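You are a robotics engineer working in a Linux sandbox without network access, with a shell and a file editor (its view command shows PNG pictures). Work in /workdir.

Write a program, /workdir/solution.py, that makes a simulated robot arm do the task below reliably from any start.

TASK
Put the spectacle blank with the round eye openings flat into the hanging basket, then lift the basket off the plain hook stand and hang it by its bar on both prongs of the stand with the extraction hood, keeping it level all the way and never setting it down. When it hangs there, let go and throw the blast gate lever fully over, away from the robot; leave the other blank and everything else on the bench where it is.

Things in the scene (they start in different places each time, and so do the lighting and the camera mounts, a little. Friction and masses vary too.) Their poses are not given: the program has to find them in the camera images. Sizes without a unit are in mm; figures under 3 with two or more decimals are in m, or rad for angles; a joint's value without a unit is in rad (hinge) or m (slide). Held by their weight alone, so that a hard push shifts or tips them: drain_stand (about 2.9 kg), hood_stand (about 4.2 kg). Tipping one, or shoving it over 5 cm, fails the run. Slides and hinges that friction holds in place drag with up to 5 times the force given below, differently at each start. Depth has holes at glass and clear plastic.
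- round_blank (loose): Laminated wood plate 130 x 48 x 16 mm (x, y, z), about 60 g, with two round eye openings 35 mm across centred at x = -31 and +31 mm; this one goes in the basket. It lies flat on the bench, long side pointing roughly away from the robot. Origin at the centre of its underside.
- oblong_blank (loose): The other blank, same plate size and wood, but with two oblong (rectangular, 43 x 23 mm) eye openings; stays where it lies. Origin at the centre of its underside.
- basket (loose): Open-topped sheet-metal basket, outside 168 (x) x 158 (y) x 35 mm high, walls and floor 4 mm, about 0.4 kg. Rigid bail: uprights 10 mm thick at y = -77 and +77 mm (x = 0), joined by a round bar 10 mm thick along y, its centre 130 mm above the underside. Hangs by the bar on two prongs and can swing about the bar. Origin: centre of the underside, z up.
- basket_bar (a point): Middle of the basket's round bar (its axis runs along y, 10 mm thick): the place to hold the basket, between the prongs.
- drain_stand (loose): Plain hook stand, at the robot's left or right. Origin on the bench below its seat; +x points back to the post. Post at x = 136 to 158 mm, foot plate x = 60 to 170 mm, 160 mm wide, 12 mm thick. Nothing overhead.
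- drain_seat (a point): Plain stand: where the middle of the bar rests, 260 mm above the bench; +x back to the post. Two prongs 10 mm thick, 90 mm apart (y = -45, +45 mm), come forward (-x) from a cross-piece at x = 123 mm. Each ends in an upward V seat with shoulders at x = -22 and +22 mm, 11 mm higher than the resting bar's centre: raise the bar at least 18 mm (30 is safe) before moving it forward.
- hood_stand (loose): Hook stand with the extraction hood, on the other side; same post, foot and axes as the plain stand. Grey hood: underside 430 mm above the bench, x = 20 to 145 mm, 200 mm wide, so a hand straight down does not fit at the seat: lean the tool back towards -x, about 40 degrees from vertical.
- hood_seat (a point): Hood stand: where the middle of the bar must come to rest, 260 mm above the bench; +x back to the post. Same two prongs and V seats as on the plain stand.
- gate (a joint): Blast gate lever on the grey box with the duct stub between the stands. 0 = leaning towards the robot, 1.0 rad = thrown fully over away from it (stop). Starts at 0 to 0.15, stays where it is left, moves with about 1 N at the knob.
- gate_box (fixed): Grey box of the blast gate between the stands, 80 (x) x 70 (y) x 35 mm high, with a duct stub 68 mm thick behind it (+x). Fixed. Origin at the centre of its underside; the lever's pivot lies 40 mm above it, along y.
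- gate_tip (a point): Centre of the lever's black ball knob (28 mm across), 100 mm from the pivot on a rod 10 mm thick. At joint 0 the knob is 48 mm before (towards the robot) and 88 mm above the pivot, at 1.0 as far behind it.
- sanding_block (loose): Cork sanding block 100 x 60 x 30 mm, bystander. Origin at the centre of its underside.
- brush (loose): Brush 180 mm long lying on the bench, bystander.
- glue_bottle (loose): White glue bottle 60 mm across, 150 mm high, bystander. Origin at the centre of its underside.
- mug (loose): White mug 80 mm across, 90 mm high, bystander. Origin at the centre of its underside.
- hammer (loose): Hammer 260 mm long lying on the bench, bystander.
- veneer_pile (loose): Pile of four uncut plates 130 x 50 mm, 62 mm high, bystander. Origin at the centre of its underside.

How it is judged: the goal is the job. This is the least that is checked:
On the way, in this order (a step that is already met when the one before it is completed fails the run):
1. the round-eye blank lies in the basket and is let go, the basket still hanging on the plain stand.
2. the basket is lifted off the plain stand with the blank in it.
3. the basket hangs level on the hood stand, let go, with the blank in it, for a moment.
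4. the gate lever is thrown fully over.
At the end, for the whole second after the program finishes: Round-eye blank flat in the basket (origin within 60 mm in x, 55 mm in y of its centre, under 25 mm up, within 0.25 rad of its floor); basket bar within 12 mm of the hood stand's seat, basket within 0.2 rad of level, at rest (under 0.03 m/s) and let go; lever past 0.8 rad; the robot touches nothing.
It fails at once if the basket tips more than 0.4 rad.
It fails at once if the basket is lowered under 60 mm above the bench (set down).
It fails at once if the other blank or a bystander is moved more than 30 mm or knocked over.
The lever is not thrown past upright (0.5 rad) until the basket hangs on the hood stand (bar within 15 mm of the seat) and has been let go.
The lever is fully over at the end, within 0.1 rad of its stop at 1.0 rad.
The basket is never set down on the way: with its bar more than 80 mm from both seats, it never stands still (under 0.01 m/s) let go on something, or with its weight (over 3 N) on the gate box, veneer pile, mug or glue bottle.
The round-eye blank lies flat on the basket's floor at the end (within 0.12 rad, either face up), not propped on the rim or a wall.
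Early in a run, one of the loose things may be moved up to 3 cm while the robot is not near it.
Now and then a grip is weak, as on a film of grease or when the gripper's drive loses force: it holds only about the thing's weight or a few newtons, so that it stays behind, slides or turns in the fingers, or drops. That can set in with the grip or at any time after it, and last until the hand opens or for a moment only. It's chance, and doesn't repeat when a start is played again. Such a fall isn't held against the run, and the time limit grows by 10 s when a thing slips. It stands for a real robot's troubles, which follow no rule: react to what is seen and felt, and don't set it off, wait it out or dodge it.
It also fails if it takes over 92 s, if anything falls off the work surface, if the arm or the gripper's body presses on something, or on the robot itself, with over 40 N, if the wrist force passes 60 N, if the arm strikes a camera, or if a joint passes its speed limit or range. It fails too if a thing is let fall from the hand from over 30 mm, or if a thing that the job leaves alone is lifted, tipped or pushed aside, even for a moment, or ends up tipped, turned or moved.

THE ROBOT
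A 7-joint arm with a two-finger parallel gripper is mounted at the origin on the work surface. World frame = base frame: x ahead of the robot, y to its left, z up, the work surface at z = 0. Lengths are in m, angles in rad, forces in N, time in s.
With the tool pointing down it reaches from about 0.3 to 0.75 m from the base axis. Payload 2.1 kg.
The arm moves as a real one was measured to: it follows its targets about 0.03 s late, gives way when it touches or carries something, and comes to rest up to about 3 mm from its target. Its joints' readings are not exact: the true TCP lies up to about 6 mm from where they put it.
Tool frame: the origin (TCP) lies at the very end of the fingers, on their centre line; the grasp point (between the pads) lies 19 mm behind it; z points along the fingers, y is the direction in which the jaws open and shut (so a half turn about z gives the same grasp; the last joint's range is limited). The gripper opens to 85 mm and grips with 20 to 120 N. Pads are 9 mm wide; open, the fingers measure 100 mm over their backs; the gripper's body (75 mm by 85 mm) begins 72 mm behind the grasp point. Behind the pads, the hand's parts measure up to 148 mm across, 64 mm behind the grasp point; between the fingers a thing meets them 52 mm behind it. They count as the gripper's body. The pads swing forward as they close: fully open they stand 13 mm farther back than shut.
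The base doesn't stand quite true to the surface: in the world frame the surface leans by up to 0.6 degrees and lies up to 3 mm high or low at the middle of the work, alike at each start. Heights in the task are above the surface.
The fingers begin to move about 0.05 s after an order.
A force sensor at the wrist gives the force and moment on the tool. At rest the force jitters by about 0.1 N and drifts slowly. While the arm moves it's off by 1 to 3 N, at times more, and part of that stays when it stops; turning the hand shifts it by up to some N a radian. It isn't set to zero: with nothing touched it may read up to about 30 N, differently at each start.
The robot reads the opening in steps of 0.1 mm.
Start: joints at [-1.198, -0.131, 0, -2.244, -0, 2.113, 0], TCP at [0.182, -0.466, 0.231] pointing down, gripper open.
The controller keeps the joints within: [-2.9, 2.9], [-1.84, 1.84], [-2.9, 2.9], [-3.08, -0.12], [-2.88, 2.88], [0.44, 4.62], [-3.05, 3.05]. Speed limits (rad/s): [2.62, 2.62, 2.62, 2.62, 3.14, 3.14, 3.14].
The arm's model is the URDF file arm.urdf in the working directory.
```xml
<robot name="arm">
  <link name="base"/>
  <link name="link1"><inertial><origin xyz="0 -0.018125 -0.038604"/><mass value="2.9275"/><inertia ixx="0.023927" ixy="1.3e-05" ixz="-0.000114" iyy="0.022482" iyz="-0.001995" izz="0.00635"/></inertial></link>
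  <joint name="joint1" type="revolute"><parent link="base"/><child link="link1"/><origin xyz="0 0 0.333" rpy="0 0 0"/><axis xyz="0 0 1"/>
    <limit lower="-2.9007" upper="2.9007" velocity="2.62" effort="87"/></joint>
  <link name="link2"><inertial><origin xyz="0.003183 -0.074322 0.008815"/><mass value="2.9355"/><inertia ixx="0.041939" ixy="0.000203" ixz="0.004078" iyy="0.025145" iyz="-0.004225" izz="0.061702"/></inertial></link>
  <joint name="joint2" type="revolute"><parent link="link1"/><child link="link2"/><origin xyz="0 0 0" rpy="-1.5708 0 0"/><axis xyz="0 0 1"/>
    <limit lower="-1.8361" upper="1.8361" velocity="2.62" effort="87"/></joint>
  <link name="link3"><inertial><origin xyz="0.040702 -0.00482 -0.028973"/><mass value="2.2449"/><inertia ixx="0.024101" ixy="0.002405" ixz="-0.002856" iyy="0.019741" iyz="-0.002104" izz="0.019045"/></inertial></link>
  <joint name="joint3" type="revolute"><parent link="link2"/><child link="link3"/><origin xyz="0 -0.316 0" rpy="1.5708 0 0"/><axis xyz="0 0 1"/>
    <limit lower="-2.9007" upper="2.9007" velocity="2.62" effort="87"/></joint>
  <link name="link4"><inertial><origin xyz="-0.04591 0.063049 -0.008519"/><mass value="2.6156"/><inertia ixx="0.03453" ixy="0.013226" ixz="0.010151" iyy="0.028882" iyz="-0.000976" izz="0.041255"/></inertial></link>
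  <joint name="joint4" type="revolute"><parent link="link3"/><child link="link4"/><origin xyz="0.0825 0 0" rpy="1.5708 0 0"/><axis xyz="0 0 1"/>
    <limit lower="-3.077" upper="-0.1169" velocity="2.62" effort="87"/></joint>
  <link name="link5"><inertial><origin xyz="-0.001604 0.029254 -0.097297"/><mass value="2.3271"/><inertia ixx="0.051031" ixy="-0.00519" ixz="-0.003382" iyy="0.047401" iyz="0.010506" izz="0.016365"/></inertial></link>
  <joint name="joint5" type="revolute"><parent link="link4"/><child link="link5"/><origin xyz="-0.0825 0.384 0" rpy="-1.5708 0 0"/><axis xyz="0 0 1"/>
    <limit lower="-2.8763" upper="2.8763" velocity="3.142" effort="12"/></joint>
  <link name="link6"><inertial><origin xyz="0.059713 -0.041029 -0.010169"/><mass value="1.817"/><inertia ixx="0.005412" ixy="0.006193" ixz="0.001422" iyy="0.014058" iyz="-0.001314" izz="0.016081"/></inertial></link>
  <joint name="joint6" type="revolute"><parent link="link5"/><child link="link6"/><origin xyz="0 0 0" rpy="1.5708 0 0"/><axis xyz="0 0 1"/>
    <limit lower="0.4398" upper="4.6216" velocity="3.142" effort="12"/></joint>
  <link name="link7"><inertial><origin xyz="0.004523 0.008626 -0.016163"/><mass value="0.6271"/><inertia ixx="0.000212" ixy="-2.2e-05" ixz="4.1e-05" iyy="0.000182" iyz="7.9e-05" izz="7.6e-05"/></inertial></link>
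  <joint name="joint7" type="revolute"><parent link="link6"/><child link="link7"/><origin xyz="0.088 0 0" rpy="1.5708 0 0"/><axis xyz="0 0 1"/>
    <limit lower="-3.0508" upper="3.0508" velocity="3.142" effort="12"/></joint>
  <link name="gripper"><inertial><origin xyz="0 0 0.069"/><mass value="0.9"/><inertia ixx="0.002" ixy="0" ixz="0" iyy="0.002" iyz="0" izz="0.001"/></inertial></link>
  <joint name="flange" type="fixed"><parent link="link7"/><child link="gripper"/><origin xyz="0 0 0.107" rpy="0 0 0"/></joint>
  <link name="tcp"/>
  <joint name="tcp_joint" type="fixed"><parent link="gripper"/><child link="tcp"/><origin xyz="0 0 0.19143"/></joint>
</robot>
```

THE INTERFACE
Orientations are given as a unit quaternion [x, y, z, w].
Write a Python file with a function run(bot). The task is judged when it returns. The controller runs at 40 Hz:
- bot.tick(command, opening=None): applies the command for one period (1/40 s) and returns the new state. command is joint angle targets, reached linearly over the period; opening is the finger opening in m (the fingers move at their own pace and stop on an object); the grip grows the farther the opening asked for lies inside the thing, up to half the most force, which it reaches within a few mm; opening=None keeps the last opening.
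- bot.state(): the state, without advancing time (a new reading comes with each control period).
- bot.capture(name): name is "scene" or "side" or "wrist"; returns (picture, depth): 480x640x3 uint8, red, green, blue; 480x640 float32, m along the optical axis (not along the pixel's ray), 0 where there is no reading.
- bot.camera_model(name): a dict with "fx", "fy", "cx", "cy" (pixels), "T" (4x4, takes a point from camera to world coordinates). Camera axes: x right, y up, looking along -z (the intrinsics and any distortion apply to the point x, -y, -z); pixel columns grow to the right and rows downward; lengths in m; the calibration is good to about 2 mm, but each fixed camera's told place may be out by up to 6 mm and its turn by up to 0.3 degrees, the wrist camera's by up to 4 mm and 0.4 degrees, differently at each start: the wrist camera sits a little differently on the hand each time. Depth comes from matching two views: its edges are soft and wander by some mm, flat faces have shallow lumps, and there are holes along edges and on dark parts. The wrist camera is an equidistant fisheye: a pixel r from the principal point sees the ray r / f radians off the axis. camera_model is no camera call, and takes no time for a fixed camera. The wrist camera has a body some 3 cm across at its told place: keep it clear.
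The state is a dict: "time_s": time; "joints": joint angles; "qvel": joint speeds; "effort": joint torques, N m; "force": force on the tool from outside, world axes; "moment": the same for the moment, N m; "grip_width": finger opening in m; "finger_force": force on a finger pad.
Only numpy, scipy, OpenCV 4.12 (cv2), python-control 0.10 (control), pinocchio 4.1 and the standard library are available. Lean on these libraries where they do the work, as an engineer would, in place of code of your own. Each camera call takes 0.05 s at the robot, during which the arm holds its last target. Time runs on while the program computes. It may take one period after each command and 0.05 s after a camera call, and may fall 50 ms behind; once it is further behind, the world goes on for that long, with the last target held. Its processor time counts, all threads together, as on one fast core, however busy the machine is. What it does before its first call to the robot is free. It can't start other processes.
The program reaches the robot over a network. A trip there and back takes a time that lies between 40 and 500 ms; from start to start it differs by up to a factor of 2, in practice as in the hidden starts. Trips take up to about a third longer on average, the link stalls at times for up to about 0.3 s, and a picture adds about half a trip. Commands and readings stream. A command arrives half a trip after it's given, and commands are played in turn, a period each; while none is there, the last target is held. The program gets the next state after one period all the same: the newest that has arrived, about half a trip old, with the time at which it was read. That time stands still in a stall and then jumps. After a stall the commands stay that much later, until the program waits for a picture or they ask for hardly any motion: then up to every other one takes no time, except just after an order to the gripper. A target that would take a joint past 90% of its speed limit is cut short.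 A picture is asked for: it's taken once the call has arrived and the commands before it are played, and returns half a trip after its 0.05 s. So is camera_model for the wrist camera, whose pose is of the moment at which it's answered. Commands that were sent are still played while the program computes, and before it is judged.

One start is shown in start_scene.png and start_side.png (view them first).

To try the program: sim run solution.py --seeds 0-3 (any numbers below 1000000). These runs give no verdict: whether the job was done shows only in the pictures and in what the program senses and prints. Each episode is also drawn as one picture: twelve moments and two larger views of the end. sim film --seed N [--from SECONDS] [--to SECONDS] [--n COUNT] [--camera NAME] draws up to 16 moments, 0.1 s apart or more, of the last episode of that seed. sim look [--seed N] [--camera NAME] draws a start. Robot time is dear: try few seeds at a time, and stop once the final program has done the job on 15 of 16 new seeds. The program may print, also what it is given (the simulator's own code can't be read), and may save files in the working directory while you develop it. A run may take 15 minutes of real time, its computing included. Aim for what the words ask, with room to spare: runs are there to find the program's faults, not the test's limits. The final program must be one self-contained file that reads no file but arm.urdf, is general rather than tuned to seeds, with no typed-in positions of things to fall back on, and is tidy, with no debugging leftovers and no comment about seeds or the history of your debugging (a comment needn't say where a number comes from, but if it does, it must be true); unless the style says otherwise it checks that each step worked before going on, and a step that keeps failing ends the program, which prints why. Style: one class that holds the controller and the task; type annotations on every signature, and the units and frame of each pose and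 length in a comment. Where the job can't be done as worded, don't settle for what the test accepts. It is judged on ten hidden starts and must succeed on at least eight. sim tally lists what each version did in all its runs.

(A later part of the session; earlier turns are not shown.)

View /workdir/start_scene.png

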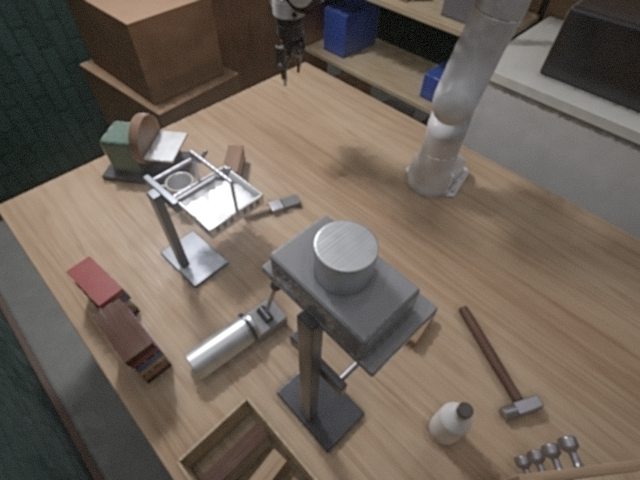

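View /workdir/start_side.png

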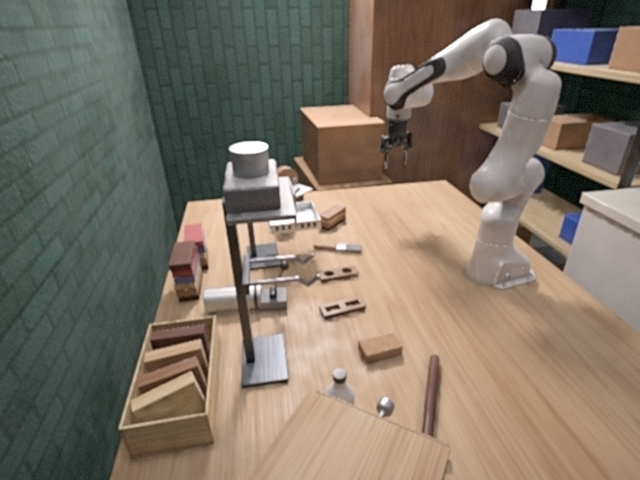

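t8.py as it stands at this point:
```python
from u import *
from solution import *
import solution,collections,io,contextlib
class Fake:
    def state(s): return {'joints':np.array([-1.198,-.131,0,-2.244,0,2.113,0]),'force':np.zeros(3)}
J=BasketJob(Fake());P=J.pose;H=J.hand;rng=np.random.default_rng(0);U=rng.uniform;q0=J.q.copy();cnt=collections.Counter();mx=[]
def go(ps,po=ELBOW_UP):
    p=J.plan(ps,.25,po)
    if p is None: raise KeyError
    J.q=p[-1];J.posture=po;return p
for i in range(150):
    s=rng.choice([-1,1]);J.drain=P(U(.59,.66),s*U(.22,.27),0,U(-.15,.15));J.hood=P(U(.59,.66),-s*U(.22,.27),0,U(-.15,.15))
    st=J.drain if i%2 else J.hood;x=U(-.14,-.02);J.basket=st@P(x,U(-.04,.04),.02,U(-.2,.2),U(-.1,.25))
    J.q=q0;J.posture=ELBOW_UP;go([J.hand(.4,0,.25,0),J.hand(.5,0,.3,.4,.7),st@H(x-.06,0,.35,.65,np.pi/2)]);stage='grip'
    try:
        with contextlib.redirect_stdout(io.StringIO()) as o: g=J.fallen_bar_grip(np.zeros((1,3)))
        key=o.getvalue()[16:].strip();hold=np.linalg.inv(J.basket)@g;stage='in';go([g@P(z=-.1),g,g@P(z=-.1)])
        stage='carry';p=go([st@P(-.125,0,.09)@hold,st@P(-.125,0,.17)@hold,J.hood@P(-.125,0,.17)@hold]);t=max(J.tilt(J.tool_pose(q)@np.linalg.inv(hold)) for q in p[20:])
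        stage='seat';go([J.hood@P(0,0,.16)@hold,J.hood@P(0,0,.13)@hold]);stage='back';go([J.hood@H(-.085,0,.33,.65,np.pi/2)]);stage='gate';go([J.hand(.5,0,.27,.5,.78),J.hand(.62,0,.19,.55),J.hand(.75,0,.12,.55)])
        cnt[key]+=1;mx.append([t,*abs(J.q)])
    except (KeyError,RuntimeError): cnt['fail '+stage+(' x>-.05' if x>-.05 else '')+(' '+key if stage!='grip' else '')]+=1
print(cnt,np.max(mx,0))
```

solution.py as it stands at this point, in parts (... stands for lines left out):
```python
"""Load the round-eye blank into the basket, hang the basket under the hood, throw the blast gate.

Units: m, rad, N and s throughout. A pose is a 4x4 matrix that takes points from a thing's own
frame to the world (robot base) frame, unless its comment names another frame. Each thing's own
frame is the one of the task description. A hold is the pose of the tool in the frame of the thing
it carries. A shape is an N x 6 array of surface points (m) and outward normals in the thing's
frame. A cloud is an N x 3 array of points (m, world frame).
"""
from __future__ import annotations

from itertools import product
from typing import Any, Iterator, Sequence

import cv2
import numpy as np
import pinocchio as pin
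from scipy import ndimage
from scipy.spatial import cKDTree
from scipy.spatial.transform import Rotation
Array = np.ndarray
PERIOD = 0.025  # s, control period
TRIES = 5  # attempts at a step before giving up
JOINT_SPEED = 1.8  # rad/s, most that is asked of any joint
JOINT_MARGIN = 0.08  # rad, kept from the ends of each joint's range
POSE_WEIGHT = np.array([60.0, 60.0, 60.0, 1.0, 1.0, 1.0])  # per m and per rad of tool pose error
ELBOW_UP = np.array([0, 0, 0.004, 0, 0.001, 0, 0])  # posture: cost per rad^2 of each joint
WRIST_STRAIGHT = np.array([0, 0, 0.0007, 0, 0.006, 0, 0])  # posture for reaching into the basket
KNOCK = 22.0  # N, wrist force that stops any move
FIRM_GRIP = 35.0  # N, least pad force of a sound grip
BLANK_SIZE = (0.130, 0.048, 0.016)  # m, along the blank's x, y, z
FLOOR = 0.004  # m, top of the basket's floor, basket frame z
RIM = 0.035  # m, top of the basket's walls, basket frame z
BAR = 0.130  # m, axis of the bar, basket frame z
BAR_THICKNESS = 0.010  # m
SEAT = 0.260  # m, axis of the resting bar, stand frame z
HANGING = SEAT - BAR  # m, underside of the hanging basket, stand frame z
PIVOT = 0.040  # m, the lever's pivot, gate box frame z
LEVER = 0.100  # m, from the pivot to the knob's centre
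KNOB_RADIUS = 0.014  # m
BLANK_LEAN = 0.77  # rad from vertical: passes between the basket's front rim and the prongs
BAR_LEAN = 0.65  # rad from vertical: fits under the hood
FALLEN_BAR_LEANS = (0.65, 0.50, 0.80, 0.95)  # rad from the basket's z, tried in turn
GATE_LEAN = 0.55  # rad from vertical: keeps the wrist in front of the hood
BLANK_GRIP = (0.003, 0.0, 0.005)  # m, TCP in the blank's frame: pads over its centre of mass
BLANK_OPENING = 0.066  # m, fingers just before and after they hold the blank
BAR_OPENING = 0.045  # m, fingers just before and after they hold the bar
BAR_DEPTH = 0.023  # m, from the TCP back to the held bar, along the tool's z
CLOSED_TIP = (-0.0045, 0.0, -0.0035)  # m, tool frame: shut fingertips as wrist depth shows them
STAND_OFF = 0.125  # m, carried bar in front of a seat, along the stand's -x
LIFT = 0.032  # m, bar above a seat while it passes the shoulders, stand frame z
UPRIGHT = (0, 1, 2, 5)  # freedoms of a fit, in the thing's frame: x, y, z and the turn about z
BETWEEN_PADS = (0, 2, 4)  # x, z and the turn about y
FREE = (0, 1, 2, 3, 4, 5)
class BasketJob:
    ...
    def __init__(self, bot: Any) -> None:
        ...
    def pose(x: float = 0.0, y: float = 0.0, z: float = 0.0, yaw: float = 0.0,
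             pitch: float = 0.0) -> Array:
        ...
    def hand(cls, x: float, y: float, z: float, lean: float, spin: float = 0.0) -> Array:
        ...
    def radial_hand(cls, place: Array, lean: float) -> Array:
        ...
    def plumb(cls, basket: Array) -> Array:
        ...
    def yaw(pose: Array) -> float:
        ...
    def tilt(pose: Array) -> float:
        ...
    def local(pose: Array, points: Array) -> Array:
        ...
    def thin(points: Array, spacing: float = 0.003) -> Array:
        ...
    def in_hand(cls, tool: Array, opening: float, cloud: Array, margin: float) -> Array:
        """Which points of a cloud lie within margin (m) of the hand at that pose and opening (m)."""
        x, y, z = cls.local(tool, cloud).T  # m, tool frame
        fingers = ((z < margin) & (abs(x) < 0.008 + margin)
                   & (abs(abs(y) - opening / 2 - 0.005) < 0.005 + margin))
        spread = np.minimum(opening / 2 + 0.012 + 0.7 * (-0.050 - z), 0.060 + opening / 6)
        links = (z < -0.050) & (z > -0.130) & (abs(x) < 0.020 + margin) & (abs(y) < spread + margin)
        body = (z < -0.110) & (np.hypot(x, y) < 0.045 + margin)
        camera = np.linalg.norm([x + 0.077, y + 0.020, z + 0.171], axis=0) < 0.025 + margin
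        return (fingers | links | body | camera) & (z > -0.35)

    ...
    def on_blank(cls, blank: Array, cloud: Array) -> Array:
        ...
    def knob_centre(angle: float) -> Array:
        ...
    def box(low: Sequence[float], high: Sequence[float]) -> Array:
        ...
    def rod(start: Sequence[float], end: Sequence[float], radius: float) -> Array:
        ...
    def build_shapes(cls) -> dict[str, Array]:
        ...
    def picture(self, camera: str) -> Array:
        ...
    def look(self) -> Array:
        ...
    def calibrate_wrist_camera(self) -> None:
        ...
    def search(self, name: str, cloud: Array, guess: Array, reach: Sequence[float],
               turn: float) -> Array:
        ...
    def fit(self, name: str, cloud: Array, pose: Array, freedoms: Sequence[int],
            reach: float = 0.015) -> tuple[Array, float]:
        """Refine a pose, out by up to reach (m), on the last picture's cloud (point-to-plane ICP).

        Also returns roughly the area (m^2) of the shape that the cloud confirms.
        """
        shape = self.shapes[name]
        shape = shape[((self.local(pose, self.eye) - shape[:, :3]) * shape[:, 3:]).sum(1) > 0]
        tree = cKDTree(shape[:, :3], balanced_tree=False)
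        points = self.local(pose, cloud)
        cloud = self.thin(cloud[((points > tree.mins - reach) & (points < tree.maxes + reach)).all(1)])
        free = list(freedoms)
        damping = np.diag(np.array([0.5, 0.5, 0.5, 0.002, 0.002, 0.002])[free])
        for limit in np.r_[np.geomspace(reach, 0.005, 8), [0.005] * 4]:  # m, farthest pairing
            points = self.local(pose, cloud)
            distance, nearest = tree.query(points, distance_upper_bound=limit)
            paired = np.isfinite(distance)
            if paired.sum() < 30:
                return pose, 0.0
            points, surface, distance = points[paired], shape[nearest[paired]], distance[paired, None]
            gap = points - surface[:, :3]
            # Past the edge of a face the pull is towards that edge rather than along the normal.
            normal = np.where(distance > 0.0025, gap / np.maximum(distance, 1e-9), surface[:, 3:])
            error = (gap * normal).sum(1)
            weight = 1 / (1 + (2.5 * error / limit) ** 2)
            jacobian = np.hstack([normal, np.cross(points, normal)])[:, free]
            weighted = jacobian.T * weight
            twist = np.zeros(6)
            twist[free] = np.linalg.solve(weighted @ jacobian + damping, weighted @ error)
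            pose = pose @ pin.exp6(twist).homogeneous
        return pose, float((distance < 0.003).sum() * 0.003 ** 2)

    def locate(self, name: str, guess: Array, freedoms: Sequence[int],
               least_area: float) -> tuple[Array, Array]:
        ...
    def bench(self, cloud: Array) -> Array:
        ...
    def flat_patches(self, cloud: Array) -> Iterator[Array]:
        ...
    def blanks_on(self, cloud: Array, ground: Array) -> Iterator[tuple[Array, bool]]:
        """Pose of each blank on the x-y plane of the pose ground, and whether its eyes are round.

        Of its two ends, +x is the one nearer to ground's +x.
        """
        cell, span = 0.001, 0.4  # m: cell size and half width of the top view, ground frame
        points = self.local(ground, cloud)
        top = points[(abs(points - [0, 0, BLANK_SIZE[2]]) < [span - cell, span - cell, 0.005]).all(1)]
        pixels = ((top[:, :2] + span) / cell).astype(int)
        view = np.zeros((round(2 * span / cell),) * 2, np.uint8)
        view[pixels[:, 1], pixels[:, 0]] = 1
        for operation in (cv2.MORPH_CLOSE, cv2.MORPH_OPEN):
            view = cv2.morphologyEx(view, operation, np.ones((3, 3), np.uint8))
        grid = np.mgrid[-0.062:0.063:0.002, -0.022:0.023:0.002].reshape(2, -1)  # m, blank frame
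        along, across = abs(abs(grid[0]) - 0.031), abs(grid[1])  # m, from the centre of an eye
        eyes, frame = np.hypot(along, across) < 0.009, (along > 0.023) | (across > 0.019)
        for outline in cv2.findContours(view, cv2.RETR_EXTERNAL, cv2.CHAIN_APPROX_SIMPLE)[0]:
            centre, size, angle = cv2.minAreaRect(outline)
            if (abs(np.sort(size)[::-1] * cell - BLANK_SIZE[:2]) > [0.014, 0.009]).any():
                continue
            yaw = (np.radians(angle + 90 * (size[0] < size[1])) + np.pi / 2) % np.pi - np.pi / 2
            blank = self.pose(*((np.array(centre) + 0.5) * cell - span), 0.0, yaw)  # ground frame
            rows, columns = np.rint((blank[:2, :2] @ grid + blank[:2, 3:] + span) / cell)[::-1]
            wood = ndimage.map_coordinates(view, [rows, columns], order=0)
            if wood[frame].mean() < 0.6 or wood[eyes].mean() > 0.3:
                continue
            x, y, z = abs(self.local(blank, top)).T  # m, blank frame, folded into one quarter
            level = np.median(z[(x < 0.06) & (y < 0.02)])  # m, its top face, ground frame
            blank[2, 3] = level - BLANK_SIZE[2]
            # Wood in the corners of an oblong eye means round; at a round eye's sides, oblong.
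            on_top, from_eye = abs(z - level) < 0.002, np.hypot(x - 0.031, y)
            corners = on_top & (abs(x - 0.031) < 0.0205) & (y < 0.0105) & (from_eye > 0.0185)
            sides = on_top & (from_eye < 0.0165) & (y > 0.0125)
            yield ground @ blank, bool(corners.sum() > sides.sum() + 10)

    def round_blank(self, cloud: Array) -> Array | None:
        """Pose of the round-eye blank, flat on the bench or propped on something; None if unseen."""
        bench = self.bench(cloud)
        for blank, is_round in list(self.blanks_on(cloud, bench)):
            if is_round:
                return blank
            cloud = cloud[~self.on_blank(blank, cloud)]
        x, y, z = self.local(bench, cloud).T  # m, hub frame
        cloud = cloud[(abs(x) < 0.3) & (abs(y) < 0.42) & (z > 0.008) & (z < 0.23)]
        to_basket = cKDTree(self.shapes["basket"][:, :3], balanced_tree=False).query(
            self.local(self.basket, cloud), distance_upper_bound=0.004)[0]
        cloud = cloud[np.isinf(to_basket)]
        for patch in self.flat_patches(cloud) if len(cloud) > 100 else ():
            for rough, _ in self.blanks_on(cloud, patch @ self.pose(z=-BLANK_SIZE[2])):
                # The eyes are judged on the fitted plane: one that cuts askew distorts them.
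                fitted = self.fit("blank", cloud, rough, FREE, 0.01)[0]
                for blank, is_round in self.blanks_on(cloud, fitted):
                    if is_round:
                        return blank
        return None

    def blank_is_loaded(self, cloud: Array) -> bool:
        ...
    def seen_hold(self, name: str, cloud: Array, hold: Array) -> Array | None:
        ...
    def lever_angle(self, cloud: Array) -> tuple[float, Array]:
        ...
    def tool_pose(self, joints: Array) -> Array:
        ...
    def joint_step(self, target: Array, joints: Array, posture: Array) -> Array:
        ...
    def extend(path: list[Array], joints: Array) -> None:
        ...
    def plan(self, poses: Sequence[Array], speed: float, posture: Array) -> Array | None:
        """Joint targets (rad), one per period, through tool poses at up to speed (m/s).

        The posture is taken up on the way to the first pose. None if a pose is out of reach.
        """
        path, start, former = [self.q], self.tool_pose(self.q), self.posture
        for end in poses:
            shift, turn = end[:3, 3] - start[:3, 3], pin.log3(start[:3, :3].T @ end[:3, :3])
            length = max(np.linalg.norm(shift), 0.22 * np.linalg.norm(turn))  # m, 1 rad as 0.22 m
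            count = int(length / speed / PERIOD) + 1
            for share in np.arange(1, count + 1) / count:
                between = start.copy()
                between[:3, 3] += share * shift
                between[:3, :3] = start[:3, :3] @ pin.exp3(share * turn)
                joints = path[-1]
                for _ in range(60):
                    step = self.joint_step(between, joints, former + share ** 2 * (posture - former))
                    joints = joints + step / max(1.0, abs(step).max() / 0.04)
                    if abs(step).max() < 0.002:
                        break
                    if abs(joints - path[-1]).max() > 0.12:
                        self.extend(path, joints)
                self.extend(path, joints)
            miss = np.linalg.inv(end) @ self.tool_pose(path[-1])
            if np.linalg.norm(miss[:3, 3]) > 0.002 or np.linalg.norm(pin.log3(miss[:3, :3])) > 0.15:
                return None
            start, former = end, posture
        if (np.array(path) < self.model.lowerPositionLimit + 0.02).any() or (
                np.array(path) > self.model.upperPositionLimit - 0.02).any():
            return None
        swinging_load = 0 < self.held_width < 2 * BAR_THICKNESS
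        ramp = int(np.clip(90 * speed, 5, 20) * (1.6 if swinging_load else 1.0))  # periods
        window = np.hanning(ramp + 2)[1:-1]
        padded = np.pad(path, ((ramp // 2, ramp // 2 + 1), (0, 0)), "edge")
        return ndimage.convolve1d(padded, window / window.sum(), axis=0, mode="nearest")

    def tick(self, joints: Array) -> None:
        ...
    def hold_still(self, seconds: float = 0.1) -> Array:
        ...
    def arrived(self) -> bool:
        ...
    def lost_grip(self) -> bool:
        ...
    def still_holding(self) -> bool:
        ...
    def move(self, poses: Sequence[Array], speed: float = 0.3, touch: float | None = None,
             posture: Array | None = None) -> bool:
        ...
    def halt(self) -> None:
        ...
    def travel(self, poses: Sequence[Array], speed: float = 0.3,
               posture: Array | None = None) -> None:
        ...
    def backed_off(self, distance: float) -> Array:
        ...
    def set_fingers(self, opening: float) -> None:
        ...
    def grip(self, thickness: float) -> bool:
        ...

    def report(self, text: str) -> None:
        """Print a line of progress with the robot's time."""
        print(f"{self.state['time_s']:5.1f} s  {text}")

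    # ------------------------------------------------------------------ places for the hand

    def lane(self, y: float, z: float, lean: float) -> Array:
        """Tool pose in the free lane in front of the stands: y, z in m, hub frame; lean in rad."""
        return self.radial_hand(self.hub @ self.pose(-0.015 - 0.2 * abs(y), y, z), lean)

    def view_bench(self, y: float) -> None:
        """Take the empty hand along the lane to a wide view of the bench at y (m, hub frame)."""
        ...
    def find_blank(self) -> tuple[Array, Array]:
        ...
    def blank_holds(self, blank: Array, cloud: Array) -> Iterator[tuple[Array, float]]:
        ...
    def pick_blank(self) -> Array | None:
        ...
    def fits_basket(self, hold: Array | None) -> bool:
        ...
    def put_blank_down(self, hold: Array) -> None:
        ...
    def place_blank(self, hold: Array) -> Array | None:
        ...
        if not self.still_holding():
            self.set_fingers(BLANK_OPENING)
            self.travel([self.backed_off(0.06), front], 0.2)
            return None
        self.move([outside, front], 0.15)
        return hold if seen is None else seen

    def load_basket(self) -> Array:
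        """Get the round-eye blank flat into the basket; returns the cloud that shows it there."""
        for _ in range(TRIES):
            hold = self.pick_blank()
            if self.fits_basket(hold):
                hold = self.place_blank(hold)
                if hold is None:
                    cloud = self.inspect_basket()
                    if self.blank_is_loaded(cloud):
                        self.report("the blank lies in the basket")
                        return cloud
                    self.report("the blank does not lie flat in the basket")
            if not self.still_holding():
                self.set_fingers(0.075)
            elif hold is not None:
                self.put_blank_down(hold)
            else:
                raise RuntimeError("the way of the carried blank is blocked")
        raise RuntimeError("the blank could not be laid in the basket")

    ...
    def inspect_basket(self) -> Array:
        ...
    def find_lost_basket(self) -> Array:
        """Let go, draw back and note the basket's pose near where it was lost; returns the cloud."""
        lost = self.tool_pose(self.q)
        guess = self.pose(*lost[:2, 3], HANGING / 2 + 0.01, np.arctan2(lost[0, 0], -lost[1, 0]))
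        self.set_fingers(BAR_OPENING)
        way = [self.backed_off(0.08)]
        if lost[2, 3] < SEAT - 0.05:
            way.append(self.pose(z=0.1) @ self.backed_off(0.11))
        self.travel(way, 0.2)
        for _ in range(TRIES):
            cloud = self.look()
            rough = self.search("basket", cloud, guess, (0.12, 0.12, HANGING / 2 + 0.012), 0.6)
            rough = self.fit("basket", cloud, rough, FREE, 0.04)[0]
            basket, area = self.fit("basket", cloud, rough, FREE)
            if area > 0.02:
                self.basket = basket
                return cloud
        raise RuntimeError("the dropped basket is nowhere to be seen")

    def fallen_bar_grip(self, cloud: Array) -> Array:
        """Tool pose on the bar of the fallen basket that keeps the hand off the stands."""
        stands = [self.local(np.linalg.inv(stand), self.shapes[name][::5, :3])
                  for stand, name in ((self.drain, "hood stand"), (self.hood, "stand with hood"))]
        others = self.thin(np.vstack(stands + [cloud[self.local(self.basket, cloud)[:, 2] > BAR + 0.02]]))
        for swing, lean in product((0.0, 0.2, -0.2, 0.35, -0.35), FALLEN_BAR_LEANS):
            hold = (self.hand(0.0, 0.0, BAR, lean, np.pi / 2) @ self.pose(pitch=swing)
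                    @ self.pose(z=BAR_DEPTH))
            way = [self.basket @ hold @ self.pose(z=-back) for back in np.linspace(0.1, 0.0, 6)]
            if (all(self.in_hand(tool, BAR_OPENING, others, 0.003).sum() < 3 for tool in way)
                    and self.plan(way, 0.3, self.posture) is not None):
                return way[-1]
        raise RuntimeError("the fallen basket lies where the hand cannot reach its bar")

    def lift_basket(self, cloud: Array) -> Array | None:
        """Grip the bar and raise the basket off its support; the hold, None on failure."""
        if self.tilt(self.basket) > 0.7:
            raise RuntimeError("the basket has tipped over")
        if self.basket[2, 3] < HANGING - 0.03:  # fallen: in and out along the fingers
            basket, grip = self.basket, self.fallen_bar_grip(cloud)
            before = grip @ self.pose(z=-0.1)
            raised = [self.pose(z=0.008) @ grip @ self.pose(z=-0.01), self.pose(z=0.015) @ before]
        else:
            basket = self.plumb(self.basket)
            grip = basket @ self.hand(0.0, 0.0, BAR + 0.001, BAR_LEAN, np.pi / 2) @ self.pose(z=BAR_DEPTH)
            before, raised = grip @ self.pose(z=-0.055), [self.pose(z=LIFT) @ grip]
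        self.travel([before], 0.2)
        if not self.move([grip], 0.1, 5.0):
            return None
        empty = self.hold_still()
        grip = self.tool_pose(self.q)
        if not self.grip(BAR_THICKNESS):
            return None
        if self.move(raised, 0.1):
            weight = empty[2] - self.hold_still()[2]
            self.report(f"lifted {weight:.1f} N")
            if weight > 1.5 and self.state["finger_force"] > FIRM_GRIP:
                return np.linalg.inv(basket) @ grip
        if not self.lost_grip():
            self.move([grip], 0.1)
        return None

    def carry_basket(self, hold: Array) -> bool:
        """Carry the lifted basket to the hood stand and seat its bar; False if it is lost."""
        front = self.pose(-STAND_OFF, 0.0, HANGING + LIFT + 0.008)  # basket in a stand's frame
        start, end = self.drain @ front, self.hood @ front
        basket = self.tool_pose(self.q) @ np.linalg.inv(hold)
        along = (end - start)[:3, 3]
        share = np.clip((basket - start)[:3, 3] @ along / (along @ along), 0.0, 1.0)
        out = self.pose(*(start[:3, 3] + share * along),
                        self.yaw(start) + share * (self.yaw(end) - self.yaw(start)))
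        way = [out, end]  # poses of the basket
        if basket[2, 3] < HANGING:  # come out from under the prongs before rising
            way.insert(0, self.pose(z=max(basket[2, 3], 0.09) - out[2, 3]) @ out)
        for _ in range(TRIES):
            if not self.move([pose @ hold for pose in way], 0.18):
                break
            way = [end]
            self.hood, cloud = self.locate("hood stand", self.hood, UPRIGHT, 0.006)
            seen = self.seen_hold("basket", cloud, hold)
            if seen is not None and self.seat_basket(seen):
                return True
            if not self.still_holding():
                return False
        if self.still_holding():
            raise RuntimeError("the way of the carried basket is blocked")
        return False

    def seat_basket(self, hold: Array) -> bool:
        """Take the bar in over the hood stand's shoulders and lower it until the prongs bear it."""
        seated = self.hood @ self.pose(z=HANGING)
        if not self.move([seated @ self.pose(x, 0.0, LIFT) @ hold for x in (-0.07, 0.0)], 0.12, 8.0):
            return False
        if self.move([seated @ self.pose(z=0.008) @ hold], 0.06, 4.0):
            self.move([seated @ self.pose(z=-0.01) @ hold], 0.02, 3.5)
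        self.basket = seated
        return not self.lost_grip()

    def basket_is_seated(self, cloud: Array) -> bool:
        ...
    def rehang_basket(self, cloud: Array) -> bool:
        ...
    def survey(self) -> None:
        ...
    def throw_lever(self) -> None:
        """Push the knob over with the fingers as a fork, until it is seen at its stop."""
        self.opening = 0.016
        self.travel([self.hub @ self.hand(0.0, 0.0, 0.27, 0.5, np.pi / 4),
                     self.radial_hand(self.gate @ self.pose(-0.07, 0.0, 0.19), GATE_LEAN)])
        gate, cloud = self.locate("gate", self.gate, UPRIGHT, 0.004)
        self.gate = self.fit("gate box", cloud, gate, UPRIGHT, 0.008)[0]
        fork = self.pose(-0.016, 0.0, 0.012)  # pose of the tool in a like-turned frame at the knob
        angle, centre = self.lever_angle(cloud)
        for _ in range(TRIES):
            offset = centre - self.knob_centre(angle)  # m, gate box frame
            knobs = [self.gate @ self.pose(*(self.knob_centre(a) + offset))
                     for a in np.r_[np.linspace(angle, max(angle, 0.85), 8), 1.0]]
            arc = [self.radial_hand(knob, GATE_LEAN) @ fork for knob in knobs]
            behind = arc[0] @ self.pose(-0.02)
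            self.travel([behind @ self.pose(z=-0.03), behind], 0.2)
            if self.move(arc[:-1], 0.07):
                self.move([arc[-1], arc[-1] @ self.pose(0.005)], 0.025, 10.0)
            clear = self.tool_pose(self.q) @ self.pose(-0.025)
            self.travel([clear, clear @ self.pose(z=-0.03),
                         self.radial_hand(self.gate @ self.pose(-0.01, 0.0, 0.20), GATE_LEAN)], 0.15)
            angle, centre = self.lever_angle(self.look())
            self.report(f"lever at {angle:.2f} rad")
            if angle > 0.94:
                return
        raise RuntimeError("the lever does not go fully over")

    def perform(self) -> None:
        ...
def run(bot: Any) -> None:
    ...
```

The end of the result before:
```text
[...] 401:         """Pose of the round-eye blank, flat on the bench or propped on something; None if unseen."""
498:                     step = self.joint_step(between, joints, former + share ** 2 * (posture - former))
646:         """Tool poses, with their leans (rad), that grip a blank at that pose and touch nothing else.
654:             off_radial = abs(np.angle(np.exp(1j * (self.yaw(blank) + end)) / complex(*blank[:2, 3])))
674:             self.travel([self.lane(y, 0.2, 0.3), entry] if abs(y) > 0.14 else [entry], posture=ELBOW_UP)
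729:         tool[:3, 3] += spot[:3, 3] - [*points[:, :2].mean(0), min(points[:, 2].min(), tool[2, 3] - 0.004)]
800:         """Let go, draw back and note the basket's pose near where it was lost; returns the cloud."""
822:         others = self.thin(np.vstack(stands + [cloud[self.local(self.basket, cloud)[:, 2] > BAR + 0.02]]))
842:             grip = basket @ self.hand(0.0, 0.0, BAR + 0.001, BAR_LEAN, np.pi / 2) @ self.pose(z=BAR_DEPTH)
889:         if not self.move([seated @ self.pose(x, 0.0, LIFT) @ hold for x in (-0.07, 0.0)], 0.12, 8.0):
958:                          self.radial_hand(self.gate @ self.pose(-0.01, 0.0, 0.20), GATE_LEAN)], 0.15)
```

```bash
cd /workdir; python3 - <<'E'
s=open('solution.py').read()
def rep(a,b):
    global s
    assert s.count(a)==1,a
    s=s.replace(a,b)
def span(a,b,new):
    global s
    i=s.index(a);j=s.index(b,i);s=s[:i]+new+s[j:]
span("    def lane(self","    def load_basket",'''    def lane(self, y: float, z: float, lean: float, back: float = 0.2) -> Array:
        """Tool pose in the free lane in front of the stands: y, z in m, hub frame; lean in rad.

        The lane draws back from the stands by back (m per m of y) towards its ends.
        """
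        return self.radial_hand(self.hub @ self.pose(-0.015 - back * abs(y), y, z), lean)

    def view_bench(self, y: float) -> None:
        """Take the empty hand along the lane to a wide view of the bench at y (m, hub frame)."""
        _, here_y, here_z = self.local(self.hub, self.tool_pose(self.q)[:3, 3])  # m, hub frame
        way = [self.lane(here_y, here_z + 0.05, 0.4)] if here_z < 0.15 else []  # tool poses
        self.travel(way + [self.lane(here_y, 0.26, 0.1), self.lane(y, 0.26, 0.0)], posture=ELBOW_UP)

    # ------------------------------------------------------------------ the blank

    def find_blank(self) -> tuple[Array, Array]:
        """Look for the round-eye blank from here, then along the lane; its pose and the cloud."""
        here = self.local(self.hub, self.tool_pose(self.q)[:3, 3])[1]  # m, hub frame y
        side = np.copysign(0.2, self.local(self.hub, self.basket[:3, 3])[1])  # m, hub frame y
        for y in (None, here, side, 0.0, -side, 1.6 * side):
            if y is not None:
                self.view_bench(y)
            cloud = self.look()
            blank = self.round_blank(cloud)
            if blank is not None:
                return blank, cloud
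        raise RuntimeError("the round-eye blank is nowhere to be seen")

    def face_blank(self, blank: Array, in_basket: bool) -> None:
        """Take the open hand close to a blank at that pose, with the blank in view."""
        x, y, z = self.local(self.hub, blank[:3, 3])  # m, hub frame
        if in_basket:
            way = [self.plumb(self.basket) @ self.hand(-0.15, 0.0, 0.14, 0.5)]  # tool poses
        else:
            way = [self.lane(y, 0.2, 0.3)] if abs(y) > 0.14 else []
            way.append(self.lane(y, z + 0.075, 0.4) if x > -0.07
                       else self.radial_hand(self.pose(z=0.1) @ blank, 0.0))
        self.opening = 0.075
        self.travel(way, posture=ELBOW_UP)

    def way_to_blank(self, blank: Array, cloud: Array, in_basket: bool) -> list[Array]:
        """Tool poses down to a grip on a blank at that pose that touches nothing else.

        The grip that can go straight into the basket is tried first.
        """
        raised = self.local(self.bench(cloud), cloud)[:, 2] > 0.006
        others = self.thin(cloud[raised & ~self.on_blank(blank, cloud)])
        bearing = np.arctan2(blank[1, 3], blank[0, 3])  # rad, world frame
        for lean, x, end in product((BLANK_LEAN, 0.15, 0.5), (0.0, -0.03, 0.03), (0.0, np.pi)):
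            if np.cos(self.yaw(blank) + end - bearing) < (0.8 if lean == BLANK_LEAN else -0.3):
                continue
            grip = blank @ self.pose(yaw=end) @ self.pose(x) @ self.hand(*BLANK_GRIP, lean)
            above = self.pose(z=0.04) @ grip  # tool pose
            first = above @ self.pose(z=-0.05) if in_basket else self.radial_hand(above, lean)
            way = [first, self.pose(z=0.023) @ grip, grip]
            touched = sum(self.in_hand(tool, BLANK_OPENING, others, 0.002).sum()
                          for tool in (above, way[1], grip))
            if touched < 12 and self.plan(way, 0.3, self.posture) is not None:
                return way
        raise RuntimeError("the blank lies where the hand cannot grip it without touching more")

    def pick_blank(self) -> Array | None:
        """Find the round-eye blank, grip it and bring it to the lane; the hold, None on failure."""
        blank, cloud = self.find_blank()
        in_basket = bool(blank[2, 3] > 0.085)  # m, world frame z
        self.face_blank(blank, in_basket)
        entry = self.tool_pose(self.q)  # tool pose
        closer = self.look()
        again = self.round_blank(closer)  # the blank's pose, in case it has been moved
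        if again is not None:
            blank, cloud = again, closer
        elif self.free_spot is None:
            return None
        y = self.local(self.hub, blank[:3, 3])[1]  # m, hub frame
        if self.free_spot is None:
            self.free_spot = self.hub @ self.pose(0.0, np.copysign(0.085, y), blank[2, 3])
        *way, grip = self.way_to_blank(blank, cloud, in_basket)
        self.opening = BLANK_OPENING
        self.travel(way, 0.2)
        if not self.move([grip], 0.04, 4.0):
            self.move([self.pose(z=0.003) @ self.tool_pose(self.q)], 0.04)
        hold = np.linalg.inv(blank) @ self.tool_pose(self.q)
        if not self.grip(BLANK_SIZE[1]):
            self.set_fingers(BLANK_OPENING)
            self.travel(way[::-1] + [entry], 0.2)
            return None
        if in_basket:
            above = self.pose(z=0.045) @ grip  # tool pose
            out = [above, self.pose(*(-0.11 * self.plumb(self.basket)[:3, 0])) @ above, entry]
        else:  # rise between the stands, or well in front of them
            y = y if abs(y) > 0.17 else 0.0
            out = way[::-1] + [self.lane(y, blank[2, 3] + 0.08, 0.5, 0.3),
                               self.lane(y, 0.21, 0.4, 0.3)]
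        return hold if self.move(out, 0.25) else None

    def fits_basket(self, hold: Array | None) -> bool:
        """Whether the hand has room in the basket with this hold on the blank."""
        if hold is None:
            return False
        off = hold @ np.linalg.inv(self.hand(*BLANK_GRIP, BLANK_LEAN))  # pose, blank frame
        return bool(np.linalg.norm(pin.log3(off[:3, :3])) < 0.15 and abs(off[0, 3]) < 0.012)

    def put_blank_down(self, hold: Array) -> None:
        """Lay the held blank on the free spot, as flat as the hold allows, for a fresh grip."""
        self.report("putting the blank down for a better grip")
        lean = 0.35  # rad, easy for the arm; the hand may turn up to 0.5 rad away from it
        tool = self.radial_hand(self.free_spot, lean)  # tool pose
        level = self.hand(0.0, 0.0, 0.0, lean)[:3, :3].T
        turn = min((pin.log3(level @ (self.pose(yaw=end) @ hold)[:3, :3]) for end in (0.0, np.pi)),
                   key=np.linalg.norm)  # rad, tool frame: what would make the blank lie flat
        tool[:3, :3] = tool[:3, :3] @ pin.exp3(turn / max(1.0, np.linalg.norm(turn) / 0.5))
        cloud = self.local(hold @ np.linalg.inv(tool), self.shapes["blank"][:, :3])
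        lowest = min(cloud[:, 2].min(), tool[2, 3] - 0.004)  # m, world frame z: blank or fingers
        tool[:3, 3] += self.free_spot[:3, 3] - [*cloud[:, :2].mean(0), lowest]
        above = self.pose(z=0.03) @ tool  # tool pose
        if self.move([self.lane(0.0, 0.21, lean), self.lane(0.0, above[2, 3] + 0.04, lean), above],
                     0.25, posture=ELBOW_UP):
            self.move([self.pose(z=-0.004) @ tool], 0.02, 3.0)
        self.set_fingers(0.075)
        self.travel([self.backed_off(0.04), self.lane(0.0, 0.14, 0.3), self.lane(0.0, 0.20, 0.2)])

    def place_blank(self, hold: Array) -> Array | None:
        """Lay the held blank in the hanging basket.

        Returns None once the hand has let go there, or else the hold with which it did not go in.
        """
        front = self.plumb(self.basket) @ self.hand(-0.165, 0.0, 0.14, BLANK_LEAN)  # tool pose
        if not self.move([front], 0.25, posture=WRIST_STRAIGHT):
            return hold
        self.basket, cloud = self.locate("basket", self.basket, UPRIGHT, 0.006)
        seen = self.seen_hold("blank", cloud, hold)
        if not self.fits_basket(seen):
            return hold if seen is None else seen
        hold = seen
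        outside, at_rim, inside = (self.basket @ self.pose(x, 0.0, RIM + gap) @ hold  # tool poses
                                   for x, gap in ((-0.11, 0.016), (-0.07, 0.011), (0.0, 0.011)))
        if self.move([outside, at_rim], 0.2) and self.move([inside], 0.1, 4.0):
            seen = self.seen_hold("blank", self.look(), hold)
            hold = seen if self.fits_basket(seen) else hold
            if self.move([self.basket @ self.pose(z=FLOOR + 0.007) @ hold], 0.06, 3.5):
                self.move([self.basket @ self.pose(z=FLOOR - 0.002) @ hold], 0.015, 2.0)
            way_out = self.backed_off(0.14)  # tool pose
        elif self.still_holding():
            self.move([outside, front], 0.15)
            return hold
        else:
            way_out = front
        self.set_fingers(BLANK_OPENING)
        self.travel([self.backed_off(0.05), way_out], 0.2)
        return None

''')
rep("""            self.move([grip], 0.1)
        return None""","""            self.move([grip], 0.05, 6.0)
        return None""")
rep('''Which points of a cloud lie within margin (m) of the hand at that pose and opening (m).''','''Which points of a cloud are within margin (m) of a hand at that pose and opening (m).''')
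rep("        cloud = self.thin(cloud[((points > tree.mins - reach) & (points < tree.maxes + reach)).all(1)])","        nearby = ((points > tree.mins - reach) & (points < tree.maxes + reach)).all(1)\n        cloud = self.thin(cloud[nearby])")
rep("            points, surface, distance = points[paired], shape[nearest[paired]], distance[paired, None]","            points, distance = points[paired], distance[paired, None]\n            surface = shape[nearest[paired]]")
rep("        top = points[(abs(points - [0, 0, BLANK_SIZE[2]]) < [span - cell, span - cell, 0.005]).all(1)]","        slab = (span - cell, span - cell, 0.005)  # m, ground frame, about a blank's top face\n        top = points[(abs(points - [0, 0, BLANK_SIZE[2]]) < slab).all(1)]")
rep("flat on the bench or propped on something; None if unseen","flat on the bench or propped up; None if unseen")
rep("                joints = path[-1]\n","                joints, blend = path[-1], former + share ** 2 * (posture - former)\n");rep("joints, former + share ** 2 * (posture - former))","joints, blend)")
rep("Let go, draw back and note the basket's pose near where it was lost; returns the cloud.","Let go, draw back and find the basket near where it was lost; returns the cloud.")
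rep("        others = self.thin(np.vstack(stands + [cloud[self.local(self.basket, cloud)[:, 2] > BAR + 0.02]]))","        overhead = cloud[self.local(self.basket, cloud)[:, 2] > BAR + 0.02]\n        others = self.thin(np.vstack(stands + [overhead]))")
rep("            grip = basket @ self.hand(0.0, 0.0, BAR + 0.001, BAR_LEAN, np.pi / 2) @ self.pose(z=BAR_DEPTH)","            grip = (basket @ self.hand(0.0, 0.0, BAR + 0.001, BAR_LEAN, np.pi / 2)\n                    @ self.pose(z=BAR_DEPTH))")
rep("        if self.basket[2, 3] < HANGING - 0.03:  # fallen","        # grip, before and raised are tool poses.\n        if self.basket[2, 3] < HANGING - 0.03:  # fallen")
rep("        if not self.move([seated @ self.pose(x, 0.0, LIFT) @ hold for x in (-0.07, 0.0)], 0.12, 8.0):","        way = [seated @ self.pose(x, 0.0, LIFT) @ hold for x in (-0.07, 0.0)]  # tool poses\n        if not self.move(way, 0.12, 8.0):")
rep("        seated = self.hood @ self.pose(z=HANGING)\n","        seated = self.hood @ self.pose(z=HANGING)  # pose of the basket\n")
rep('''            clear = self.tool_pose(self.q) @ self.pose(-0.025)
            self.travel([clear, clear @ self.pose(z=-0.03),
                         self.radial_hand(self.gate @ self.pose(-0.01, 0.0, 0.20), GATE_LEAN)], 0.15)
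''','''            clear = self.tool_pose(self.q) @ self.pose(-0.025)  # tool pose
            self.travel([clear, clear @ self.pose(z=-0.03), view], 0.15)
''')
rep("        angle, centre = self.lever_angle(cloud)\n","        view = self.radial_hand(self.gate @ self.pose(-0.01, 0.0, 0.20), GATE_LEAN)  # tool pose\n        angle, centre = self.lever_angle(cloud)\n")
rep("@ fork for knob in knobs]\n            behind = arc[0] @ self.pose(-0.02)","@ fork for knob in knobs]  # tool poses\n            behind = arc[0] @ self.pose(-0.02)  # tool pose")
rep("        lost = self.tool_pose(self.q)\n","        lost = self.tool_pose(self.q)  # tool pose; guess and rough are poses of the basket\n")
rep("        start, end = self.drain @ front, self.hood @ front\n        basket = self.tool_pose(self.q) @ np.linalg.inv(hold)\n        along = (end - start)[:3, 3]\n","        start, end = self.drain @ front, self.hood @ front  # poses of the basket\n        basket = self.tool_pose(self.q) @ np.linalg.inv(hold)  # its present pose\n        along = (end - start)[:3, 3]  # m, world frame\n")
rep("frame. A cloud is an N x 3 array of points (m, world frame).\n","""frame. A cloud is an N x 3 array of points (m, world frame). In a product of poses, figures on the
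right of a pose are in that pose's frame, and figures on its left are in the world frame.

The fixed cameras give rough places; the wrist camera measures each thing just before it is used.
""")
open('solution.py','w').write(s)
E
awk 'length>100{print FNR": "$0}' solution.py; python3 -m pyflakes solution.py 2>&1 | head; python3 -c "import solution"; wc -l solution.py; sim run solution.py --seeds 100-103
```

```text
992 solution.py
seed 100: ran (45.96 s, 1.1 s of it while the program computed)
  peaks (forces smoothed over 0.04 s; joint_speed as a share of its limit): {'wrist_N': 9.2, 'joint_speed': 0.59}
  printed:
      8.4 s  grip of 44.8 mm and 63 N
     21.3 s  the blank lies in the basket
     24.4 s  grip of 6.4 mm and 59 N
     25.4 s  lifted 5.1 N
     35.9 s  bar 2 mm from the seat, basket 0.01 rad from level
     44.6 s  lever at 0.98 rad
     44.6 s  done
seed 101: ran (47.24 s, 1.1 s of it while the program computed)
  peaks (forces smoothed over 0.04 s; joint_speed as a share of its limit): {'wrist_N': 11.15, 'joint_speed': 0.59}
  printed:
      8.6 s  grip of 45.1 mm and 63 N
     21.9 s  the blank lies in the basket
     25.0 s  grip of 6.6 mm and 59 N
     25.9 s  lifted 4.8 N
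     37.3 s  bar 1 mm from the seat, basket 0.02 rad from level
     45.9 s  lever at 0.98 rad
     45.9 s  done
seed 102: ran (47.0 s, 1.12 s of it while the program computed)
  peaks (forces smoothed over 0.04 s; joint_speed as a share of its limit): {'wrist_N': 10.25, 'joint_speed': 0.61}
  printed:
      8.5 s  grip of 45.1 mm and 63 N
     21.8 s  the blank lies in the basket
     24.7 s  grip of 6.6 mm and 59 N
     25.7 s  lifted 5.1 N
     36.5 s  bar 3 mm from the seat, basket 0.01 rad from level
     45.7 s  lever at 0.99 rad
     45.7 s  done
seed 103: ran (46.95 s, 1.08 s of it while the program computed)
  peaks (forces smoothed over 0.04 s; joint_speed as a share of its limit): {'wrist_N': 12.67, 'joint_speed': 0.59}
  printed:
      8.6 s  grip of 44.9 mm and 63 N
     22.3 s  the blank lies in the basket
     25.3 s  grip of 6.6 mm and 59 N
     26.2 s  lifted 3.5 N
     37.0 s  bar 1 mm from the seat, basket 0.02 rad from level
     45.6 s  lever at 0.98 rad
     45.6 s  done
seed 100 drawn, picture: /workdir/pics/film_25_100.png
seed 101 drawn, picture: /workdir/pics/film_25_101.png
seed 102 drawn, picture: /workdir/pics/film_25_102.png
seed 103 drawn, picture: /workdir/pics/film_25_103.png
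4 run
```

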